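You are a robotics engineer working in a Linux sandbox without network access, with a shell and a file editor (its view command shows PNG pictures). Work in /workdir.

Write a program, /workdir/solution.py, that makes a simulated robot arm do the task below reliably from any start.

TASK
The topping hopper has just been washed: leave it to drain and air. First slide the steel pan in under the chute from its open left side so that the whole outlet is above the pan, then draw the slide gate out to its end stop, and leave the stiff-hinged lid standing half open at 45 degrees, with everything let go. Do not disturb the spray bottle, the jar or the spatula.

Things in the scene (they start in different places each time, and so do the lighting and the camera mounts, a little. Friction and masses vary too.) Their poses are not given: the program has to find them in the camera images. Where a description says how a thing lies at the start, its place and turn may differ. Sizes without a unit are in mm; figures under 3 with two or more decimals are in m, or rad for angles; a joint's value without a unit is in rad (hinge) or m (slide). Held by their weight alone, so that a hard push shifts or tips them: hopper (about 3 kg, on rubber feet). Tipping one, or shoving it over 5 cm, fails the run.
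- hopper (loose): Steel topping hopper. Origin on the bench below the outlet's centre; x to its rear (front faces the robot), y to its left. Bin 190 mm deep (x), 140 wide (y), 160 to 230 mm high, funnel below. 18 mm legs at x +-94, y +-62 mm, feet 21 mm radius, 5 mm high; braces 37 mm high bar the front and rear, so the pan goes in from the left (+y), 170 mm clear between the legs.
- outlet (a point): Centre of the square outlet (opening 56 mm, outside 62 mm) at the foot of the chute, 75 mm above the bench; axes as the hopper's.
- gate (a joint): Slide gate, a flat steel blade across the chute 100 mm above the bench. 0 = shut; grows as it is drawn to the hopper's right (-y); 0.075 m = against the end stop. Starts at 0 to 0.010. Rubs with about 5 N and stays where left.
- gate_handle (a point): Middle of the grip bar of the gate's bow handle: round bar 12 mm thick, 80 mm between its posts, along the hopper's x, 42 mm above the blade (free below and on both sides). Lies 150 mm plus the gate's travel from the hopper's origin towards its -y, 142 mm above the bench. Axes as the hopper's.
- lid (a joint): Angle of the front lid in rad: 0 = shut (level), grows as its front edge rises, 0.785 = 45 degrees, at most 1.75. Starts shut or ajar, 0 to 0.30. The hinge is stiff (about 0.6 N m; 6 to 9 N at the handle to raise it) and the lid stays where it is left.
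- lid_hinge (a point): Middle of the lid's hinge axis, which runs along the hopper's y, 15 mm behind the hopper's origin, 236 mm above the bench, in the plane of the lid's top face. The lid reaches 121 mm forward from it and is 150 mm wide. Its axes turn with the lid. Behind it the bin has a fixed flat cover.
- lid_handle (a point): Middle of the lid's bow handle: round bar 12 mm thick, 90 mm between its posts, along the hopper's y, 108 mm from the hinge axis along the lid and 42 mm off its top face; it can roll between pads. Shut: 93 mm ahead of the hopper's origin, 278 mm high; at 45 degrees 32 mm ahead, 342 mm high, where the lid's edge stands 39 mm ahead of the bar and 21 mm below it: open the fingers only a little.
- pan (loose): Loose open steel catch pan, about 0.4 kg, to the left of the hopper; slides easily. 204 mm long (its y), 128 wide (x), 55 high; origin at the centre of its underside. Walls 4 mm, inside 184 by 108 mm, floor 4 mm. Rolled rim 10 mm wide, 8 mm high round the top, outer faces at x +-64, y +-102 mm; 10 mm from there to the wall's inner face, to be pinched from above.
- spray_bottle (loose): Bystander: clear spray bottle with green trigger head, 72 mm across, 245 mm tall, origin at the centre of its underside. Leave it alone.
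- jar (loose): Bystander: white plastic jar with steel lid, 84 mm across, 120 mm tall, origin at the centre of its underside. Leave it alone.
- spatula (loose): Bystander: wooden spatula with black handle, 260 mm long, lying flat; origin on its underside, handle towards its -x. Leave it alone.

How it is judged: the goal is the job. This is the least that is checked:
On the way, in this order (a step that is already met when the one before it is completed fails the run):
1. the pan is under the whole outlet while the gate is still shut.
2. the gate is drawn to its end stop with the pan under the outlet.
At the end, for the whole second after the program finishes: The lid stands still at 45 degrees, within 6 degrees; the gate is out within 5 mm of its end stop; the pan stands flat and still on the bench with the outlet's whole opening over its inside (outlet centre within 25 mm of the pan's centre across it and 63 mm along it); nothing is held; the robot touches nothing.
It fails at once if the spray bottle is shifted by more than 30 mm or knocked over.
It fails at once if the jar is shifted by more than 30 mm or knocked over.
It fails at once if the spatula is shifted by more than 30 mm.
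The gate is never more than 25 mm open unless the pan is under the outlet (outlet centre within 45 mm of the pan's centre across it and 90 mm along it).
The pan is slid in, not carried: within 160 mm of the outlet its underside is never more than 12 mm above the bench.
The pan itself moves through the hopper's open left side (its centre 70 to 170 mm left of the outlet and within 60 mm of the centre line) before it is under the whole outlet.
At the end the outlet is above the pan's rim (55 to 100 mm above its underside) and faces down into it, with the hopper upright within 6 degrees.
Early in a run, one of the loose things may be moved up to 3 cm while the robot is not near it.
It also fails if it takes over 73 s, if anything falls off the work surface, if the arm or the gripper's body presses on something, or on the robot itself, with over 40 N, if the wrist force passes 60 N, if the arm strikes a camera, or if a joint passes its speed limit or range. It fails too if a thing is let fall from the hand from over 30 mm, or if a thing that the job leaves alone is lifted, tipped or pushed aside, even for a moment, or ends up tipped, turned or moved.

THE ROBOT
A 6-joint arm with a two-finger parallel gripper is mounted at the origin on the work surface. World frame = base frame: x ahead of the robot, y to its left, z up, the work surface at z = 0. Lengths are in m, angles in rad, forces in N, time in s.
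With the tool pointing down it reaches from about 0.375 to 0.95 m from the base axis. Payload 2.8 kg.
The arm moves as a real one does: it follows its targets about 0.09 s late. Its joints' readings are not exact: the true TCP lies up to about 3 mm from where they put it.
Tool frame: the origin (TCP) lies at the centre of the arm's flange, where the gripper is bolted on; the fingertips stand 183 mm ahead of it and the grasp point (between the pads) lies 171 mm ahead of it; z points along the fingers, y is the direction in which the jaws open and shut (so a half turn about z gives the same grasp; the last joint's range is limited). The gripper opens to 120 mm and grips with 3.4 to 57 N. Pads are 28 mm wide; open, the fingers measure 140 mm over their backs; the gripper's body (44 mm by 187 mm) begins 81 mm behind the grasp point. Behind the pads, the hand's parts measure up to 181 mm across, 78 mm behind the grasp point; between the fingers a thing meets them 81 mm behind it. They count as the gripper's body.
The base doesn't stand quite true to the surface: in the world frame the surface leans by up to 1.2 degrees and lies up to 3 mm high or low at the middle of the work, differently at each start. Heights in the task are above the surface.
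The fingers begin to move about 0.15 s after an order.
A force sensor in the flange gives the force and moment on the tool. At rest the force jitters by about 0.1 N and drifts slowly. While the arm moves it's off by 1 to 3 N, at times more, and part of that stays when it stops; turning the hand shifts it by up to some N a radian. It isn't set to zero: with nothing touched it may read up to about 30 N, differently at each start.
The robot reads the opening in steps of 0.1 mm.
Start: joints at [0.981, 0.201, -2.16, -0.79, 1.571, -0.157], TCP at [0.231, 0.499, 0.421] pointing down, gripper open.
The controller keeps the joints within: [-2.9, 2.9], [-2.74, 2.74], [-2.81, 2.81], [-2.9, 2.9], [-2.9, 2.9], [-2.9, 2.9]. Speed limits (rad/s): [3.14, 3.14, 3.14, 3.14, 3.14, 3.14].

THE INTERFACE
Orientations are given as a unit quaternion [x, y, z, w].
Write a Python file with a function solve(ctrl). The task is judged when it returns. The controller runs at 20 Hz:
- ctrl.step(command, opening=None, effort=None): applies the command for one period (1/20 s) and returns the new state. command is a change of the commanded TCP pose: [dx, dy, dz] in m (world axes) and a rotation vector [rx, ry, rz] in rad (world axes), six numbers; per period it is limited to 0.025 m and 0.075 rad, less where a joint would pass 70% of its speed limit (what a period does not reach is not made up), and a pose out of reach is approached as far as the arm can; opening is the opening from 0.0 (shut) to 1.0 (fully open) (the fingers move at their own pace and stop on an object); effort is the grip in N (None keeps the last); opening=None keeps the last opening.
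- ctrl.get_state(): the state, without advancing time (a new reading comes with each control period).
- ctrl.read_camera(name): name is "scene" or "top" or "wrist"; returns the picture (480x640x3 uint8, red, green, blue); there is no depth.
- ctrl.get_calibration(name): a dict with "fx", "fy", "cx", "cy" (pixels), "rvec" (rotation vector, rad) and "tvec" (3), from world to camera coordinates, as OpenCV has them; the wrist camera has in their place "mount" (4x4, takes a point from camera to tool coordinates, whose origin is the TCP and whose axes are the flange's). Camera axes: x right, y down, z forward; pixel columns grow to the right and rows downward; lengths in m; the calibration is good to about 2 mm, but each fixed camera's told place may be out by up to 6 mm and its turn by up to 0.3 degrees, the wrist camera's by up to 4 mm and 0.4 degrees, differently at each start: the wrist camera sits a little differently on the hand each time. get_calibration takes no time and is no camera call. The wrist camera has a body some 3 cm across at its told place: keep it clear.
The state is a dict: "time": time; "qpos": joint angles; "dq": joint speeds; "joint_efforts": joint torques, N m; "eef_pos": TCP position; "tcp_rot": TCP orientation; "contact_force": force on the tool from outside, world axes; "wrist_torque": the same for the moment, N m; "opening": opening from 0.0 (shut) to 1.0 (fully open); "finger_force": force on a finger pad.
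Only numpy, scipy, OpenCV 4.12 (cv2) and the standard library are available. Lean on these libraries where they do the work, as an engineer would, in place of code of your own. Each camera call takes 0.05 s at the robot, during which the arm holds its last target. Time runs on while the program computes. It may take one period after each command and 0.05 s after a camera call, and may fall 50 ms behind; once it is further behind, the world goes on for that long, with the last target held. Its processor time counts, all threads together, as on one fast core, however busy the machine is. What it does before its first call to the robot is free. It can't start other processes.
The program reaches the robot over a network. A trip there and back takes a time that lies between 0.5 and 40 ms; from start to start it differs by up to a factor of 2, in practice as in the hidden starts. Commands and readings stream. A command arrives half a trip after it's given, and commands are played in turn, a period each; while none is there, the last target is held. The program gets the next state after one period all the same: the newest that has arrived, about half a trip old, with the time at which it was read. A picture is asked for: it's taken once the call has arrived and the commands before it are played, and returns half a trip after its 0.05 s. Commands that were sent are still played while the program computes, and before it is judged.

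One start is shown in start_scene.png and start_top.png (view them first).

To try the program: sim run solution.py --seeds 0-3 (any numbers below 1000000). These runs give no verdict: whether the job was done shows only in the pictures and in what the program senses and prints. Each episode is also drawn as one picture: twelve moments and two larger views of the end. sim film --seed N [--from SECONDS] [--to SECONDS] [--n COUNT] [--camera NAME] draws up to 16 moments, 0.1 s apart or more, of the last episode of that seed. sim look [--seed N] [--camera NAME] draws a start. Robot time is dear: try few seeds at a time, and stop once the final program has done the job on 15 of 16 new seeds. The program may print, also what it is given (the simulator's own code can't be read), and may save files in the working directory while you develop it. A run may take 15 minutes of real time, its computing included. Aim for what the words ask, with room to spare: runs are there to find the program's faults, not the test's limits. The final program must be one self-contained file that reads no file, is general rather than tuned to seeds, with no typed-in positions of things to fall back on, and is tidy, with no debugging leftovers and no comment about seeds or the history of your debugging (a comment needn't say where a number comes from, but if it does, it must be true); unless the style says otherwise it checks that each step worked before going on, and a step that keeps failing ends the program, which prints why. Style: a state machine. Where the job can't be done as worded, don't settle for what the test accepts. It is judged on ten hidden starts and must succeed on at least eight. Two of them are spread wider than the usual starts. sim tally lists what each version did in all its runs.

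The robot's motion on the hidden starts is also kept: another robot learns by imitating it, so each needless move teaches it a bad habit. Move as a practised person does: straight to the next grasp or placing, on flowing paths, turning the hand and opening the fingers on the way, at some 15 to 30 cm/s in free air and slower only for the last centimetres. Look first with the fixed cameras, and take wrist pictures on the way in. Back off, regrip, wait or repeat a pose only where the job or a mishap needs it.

View /workdir/start_scene.png

View /workdir/start_top.png

```bash
cd /workdir; ls -la; sim --help; sim run --help; sim look --help; sim film --help; nproc; python3 -V
```

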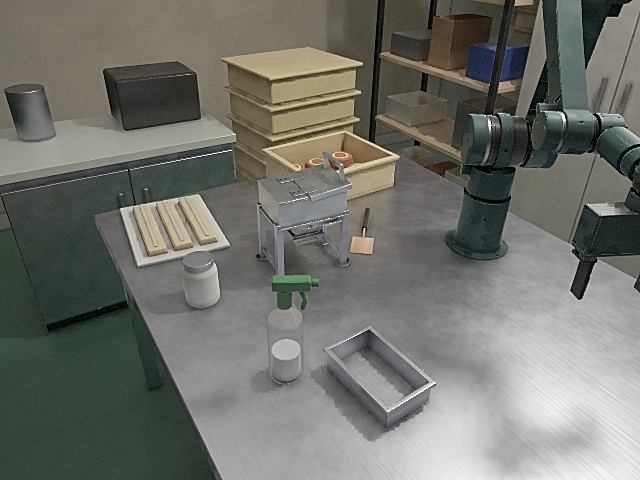

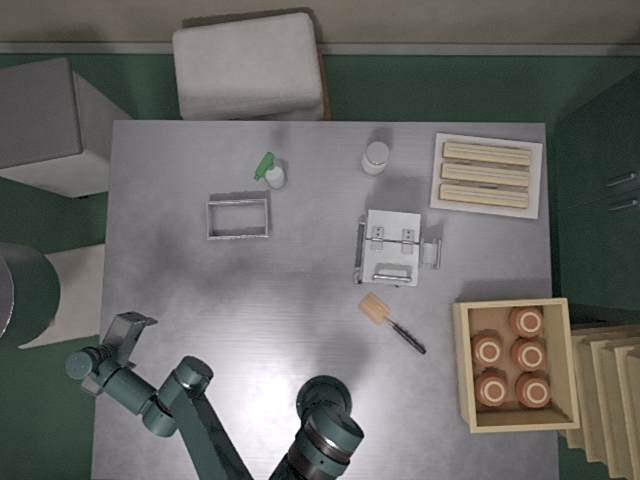

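```text
total 864
drwxr-xr-x  3 agent agent   4096 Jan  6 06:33 .
drwxr-xr-x 23 root  root    4096 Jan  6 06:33 ..
drwxr-xr-x  2 agent agent   4096 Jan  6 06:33 pics
-rw-r--r--  1 agent agent 463274 Jan  1  1970 start_scene.png
-rw-r--r--  1 agent agent 405057 Jan  1  1970 start_top.png
usage: sim [-h] {run,look,film,tally} ...

positional arguments:
  {run,look,film,tally}

options:
  -h, --help            show this help message and exit
usage: sim run [-h] [--seeds SEEDS] [--film] program

positional arguments:
  program

options:
  -h, --help     show this help message and exit
  --seeds SEEDS
  --film
usage: sim look [-h] [--seed SEED] [--camera CAMERA]

options:
  -h, --help       show this help message and exit
  --seed SEED
  --camera CAMERA
usage: sim film [-h] [--seed SEED] [--from START] [--to STOP] [--n N]
                [--camera CAMERA]

options:
  -h, --help       show this help message and exit
  --seed SEED
  --from START
  --to STOP
  --n N
  --camera CAMERA
4
Python 3.13.15
```

```bash
cd /workdir; ls pics; sim tally; sim look --seed 1 --camera wrist; for s in 1 2 3 4 5 6 7 8; do sim look --seed $s --camera top; done; ls pics; python3 -c "import scipy,cv2,numpy;print(scipy.__version__,cv2.__version__,numpy.__version__)"; pip list 2>/dev/null
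```

```text
no runs yet
picture: /workdir/pics/look_1.png
picture: /workdir/pics/look_2.png
picture: /workdir/pics/look_3.png
picture: /workdir/pics/look_4.png
picture: /workdir/pics/look_5.png
picture: /workdir/pics/look_6.png
picture: /workdir/pics/look_7.png
picture: /workdir/pics/look_8.png
picture: /workdir/pics/look_9.png
look_1.png
look_2.png
look_3.png
look_4.png
look_5.png
look_6.png
look_7.png
look_8.png
look_9.png
1.16.1 4.12.0 2.3.5
```

```bash
cd /workdir; python3 -c "
import cv2,numpy as np
im=[cv2.imread(f'pics/look_{i}.png') for i in range(1,10)]
print([i.shape for i in im])
cv2.imwrite('m.png',np.vstack([np.hstack(im[i*3:i*3+3]) for i in range(3)]))"
```

View /workdir/m.png

```text
[(480, 640, 3), (480, 640, 3), (480, 640, 3), (480, 640, 3), (480, 640, 3), (480, 640, 3), (480, 640, 3), (480, 640, 3), (480, 640, 3)]
```

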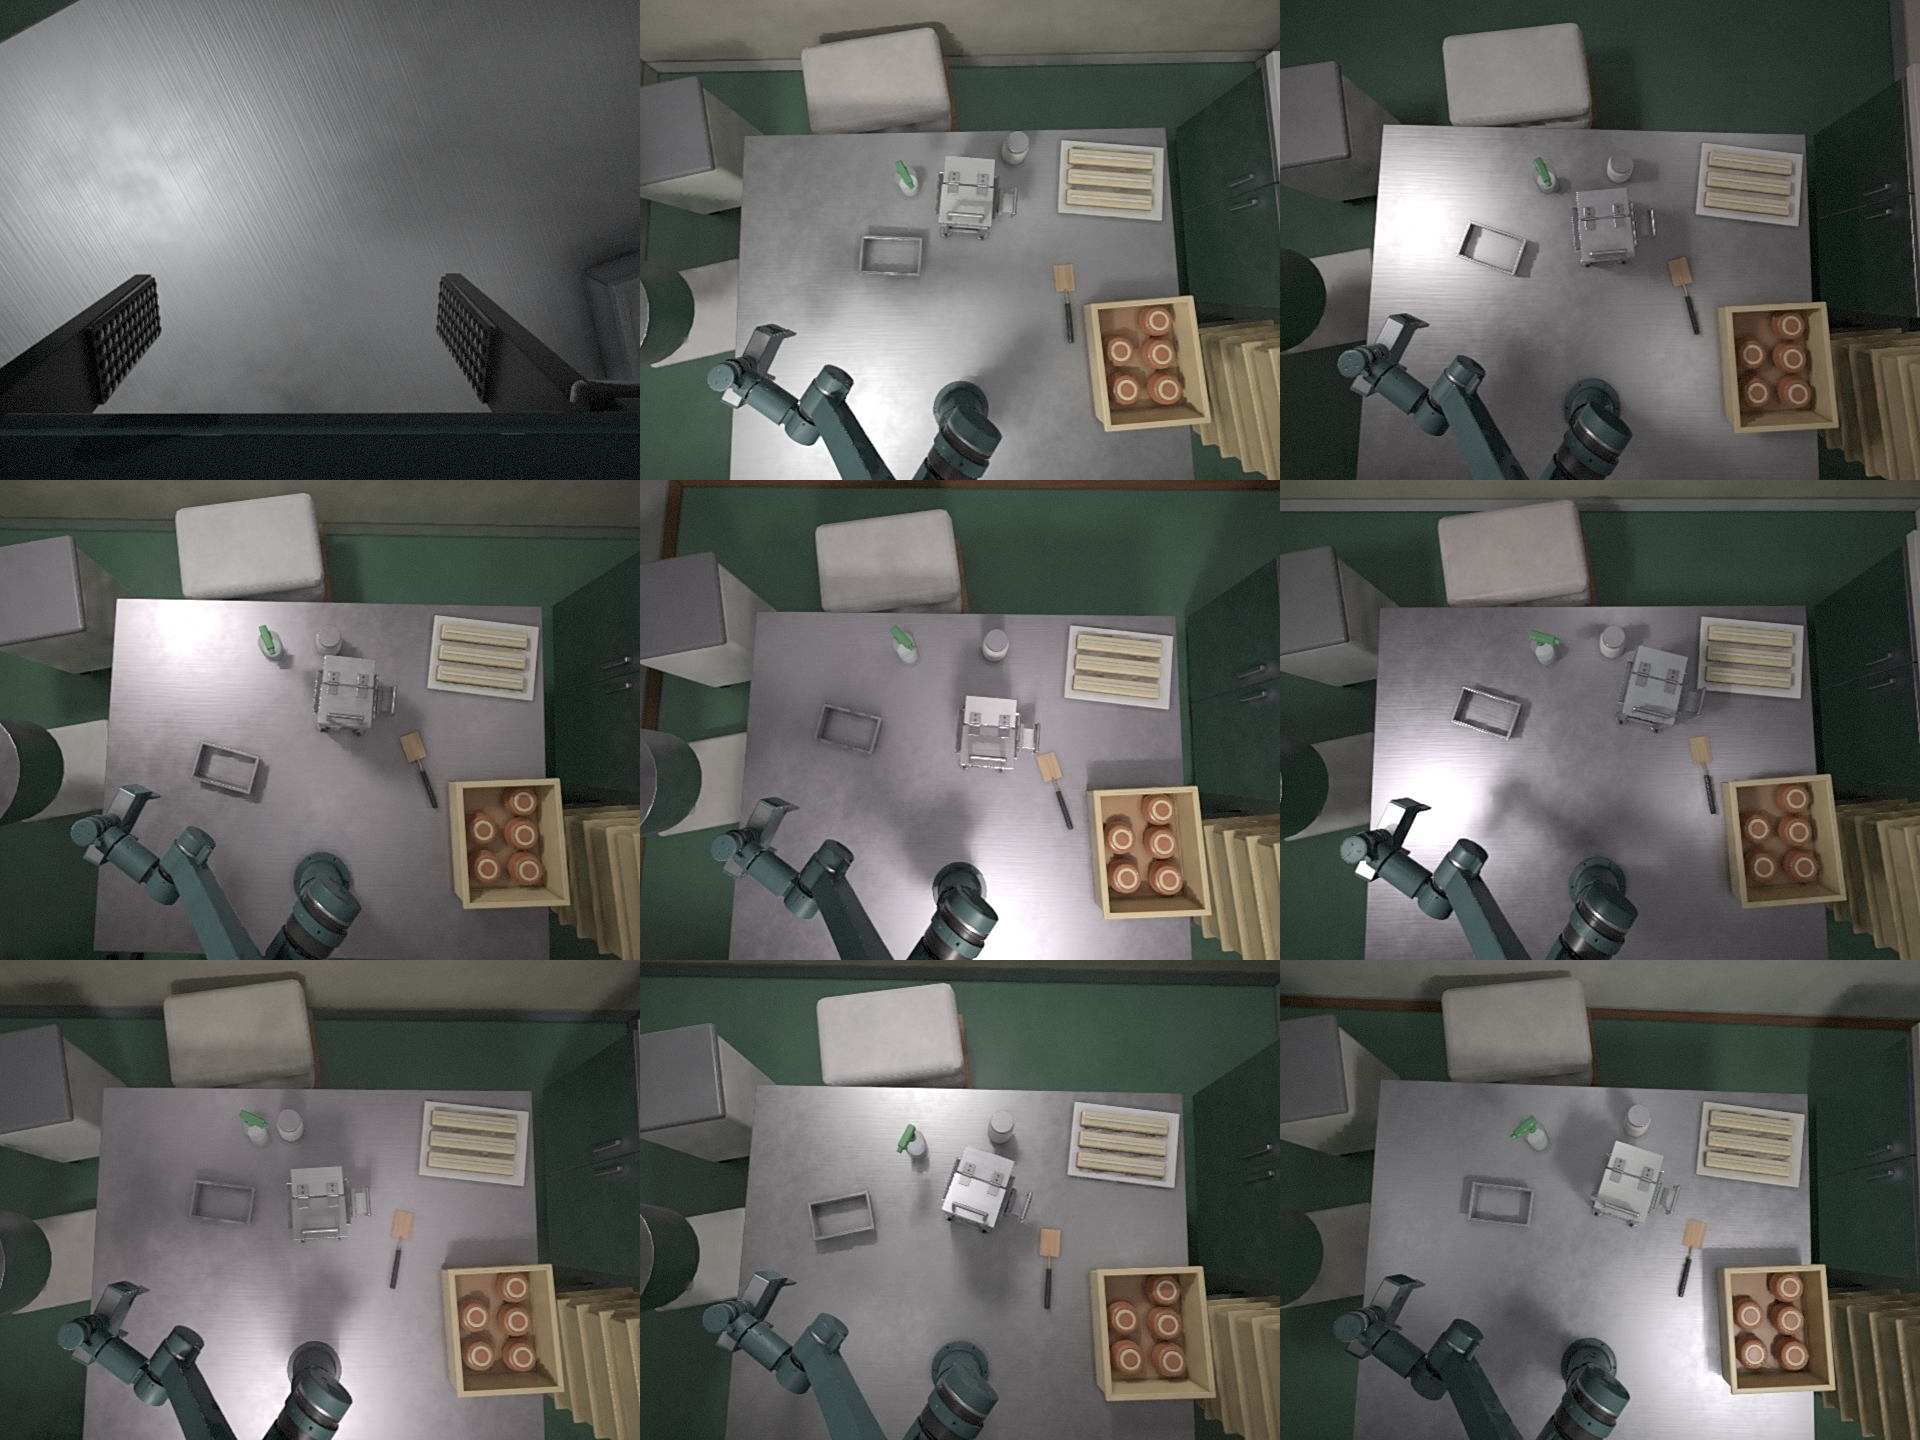

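```bash
cd /workdir; mkdir -p data; cat > cap.py <<'E'
import pickle, time, os, numpy as np
def solve(ctrl):
    d={'state':ctrl.get_state()}
    for n in ('top','scene','wrist'):
        d[n]=ctrl.read_camera(n); d[n+'_cal']=ctrl.get_calibration(n)
    k=len([f for f in os.listdir('/workdir/data') if f.startswith('s')])
    pickle.dump(d,open('/workdir/data/s%02d.pkl'%k,'wb'))
    if k==0:
        print(d['state']); 
    print(k,[d[n+'_cal'] for n in ('top','scene','wrist')] if k<2 else '')
E
sim run cap.py --seeds 0-1; ls data
```

```text
seed 0: ran (1.47 s)
  peaks (forces smoothed over 0.04 s; joint_speed as a share of its limit): {'wrist_N': 0.25, 'joint_speed': 0.0}
  printed:
    1 [{'fx': 405.1373479346364, 'fy': 405.1373479346364, 'cx': 320.1363326325187, 'cy': 237.64630826871164, 'rvec': array([ 2.15451777, -2.17145449,  0.10473983]), 'tvec': array([-0.01190211,  0.56225605,  1.31436821])}, {'fx': 509.61148607636324, 'fy': 509.61148607636324, 'cx': 328.42524248647175, 'cy': 235.40612579441276, 'rvec': array([ 0.68829435,  2.43628586, -1.33469963]), 'tvec': array([0.44659511, 0.01096602, 1.55691667])}, {'fx': 398.6831393476015, 'fy': 398.6831393476015, 'cx': 315.3427882427235, 'cy': 239.83164260390825, 'mount': array([[-8.59684086e-04, -9.70605181e-01, -2.40675807e-01,
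             6.64434639e-02],
           [ 9.99999580e-01, -7.57854337e-04, -5.15657890e-04,
             4.63560262e-03],
           [ 3.18103015e-04, -2.40676149e-01,  9.70605424e-01,
             1.98726792e-02],
           [ 0.00000000e+00,  0.00000000e+00,  0.00000000e+00,
             1.00000000e+00]])}]
seed 1: ran (1.47 s)
  peaks (forces smoothed over 0.04 s; joint_speed as a share of its limit): {'wrist_N': 1.06, 'joint_speed': 0.01}
  printed:
    {'time': 0.0, 'qpos': array([ 0.98071889,  0.20568016, -2.16719494, -0.78549583,  1.57084966,
           -0.15739742]), 'dq': array([-0.00194697,  0.01571248, -0.02479025,  0.01747188,  0.00205333,
            0.0023812 ]), 'joint_efforts': array([-4.14898803e-01, -2.30494645e+01,  1.53108023e+01, -3.80854832e+00,
           -2.91405509e-03,  7.29026015e-03]), 'eef_pos': array([0.22946559, 0.49763271, 0.41444094]), 'tcp_rot': array([ 0.84238001,  0.53882016, -0.00760936,  0.00329321]), 'contact_force': array([  1.92899848, -13.57572516,  -5.99240176]), 'wrist_torque': array([-0.13411474,  0.0646541 , -0.16721926]), 'finger_force': 0.0, 'opening': 0.9997335109926715}
    0 [{'fx': 405.1373479346364, 'fy': 405.1373479346364, 'cx': 320.1363326325187, 'cy': 237.64630826871164, 'rvec': array([ 2.14853728, -2.19237368,  0.10615006]), 'tvec': array([0.01067279, 0.55959848, 1.33800349])}, {'fx': 509.61148607636324, 'fy': 509.61148607636324, 'cx': 328.42524248647175, 'cy': 235.40612579441276, 'rvec': array([ 0.69545243,  2.39714607, -1.35953532]), 'tvec': array([0.44031977, 0.00529154, 1.53159421])}, {'fx': 398.6831393476015, 'fy': 398.6831393476015, 'cx': 315.3427882427235, 'cy': 239.83164260390825, 'mount': array([[-8.59684086e-04, -9.70605181e-01, -2.40675807e-01,
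             6.64433899e-02],
           [ 9.99999580e-01, -7.57854337e-04, -5.15657890e-04,
             4.63626108e-03],
           [ 3.18103015e-04, -2.40676149e-01,  9.70605424e-01,
             1.98717761e-02],
           [ 0.00000000e+00,  0.00000000e+00,  0.00000000e+00,
             1.00000000e+00]])}]
2 run
s00.pkl
s01.pkl
```

```bash
cd /workdir; rm data/*; cat > cap.py <<'E'
import pickle, numpy as np
def solve(ctrl):
    d={'state':ctrl.get_state()}
    for n in ('top','scene','wrist'):
        d[n]=ctrl.read_camera(n); d[n+'_cal']=ctrl.get_calibration(n)
    k='%08d'%int(abs(d['top_cal']['tvec'][2])*1e7)
    pickle.dump(d,open('/workdir/data/k%s.pkl'%k,'wb'))
    print('KEY',k,ctrl.get_state()['time'])
E
cat > ren.py <<'E'
import sys,re,os
pre=sys.argv[1]; seed=None
for l in sys.stdin:
    print(l,end='')
    m=re.match(r'seed (\d+)',l)
    if m: seed=int(m[1])
    m=re.search(r'KEY (\d+)',l)
    if m and os.path.exists(f'data/k{m[1]}.pkl'): os.rename(f'data/k{m[1]}.pkl',f'data/{pre}{seed:03d}.pkl')
E
sim run cap.py --seeds 0-23 | python3 ren.py s | grep -v -e peaks -e printed | tail -8; ls data pics
```

```text
    KEY 13464568 0.1667
seed 21: ran (1.47 s)
    KEY 13337151 0.1667
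seed 22: ran (1.47 s)
    KEY 13114482 0.175
seed 23: ran (1.47 s)
    KEY 13564899 0.175
24 run
data:
s000.pkl
s001.pkl
s002.pkl
s003.pkl
s004.pkl
s005.pkl
s006.pkl
s007.pkl
s008.pkl
s009.pkl
s010.pkl
s011.pkl
s012.pkl
s013.pkl
s014.pkl
s015.pkl
s016.pkl
s017.pkl
s018.pkl
s019.pkl
s020.pkl
s021.pkl
s022.pkl
s023.pkl

pics:
look_1.png
look_2.png
look_3.png
look_4.png
look_5.png
look_6.png
look_7.png
look_8.png
look_9.png
```

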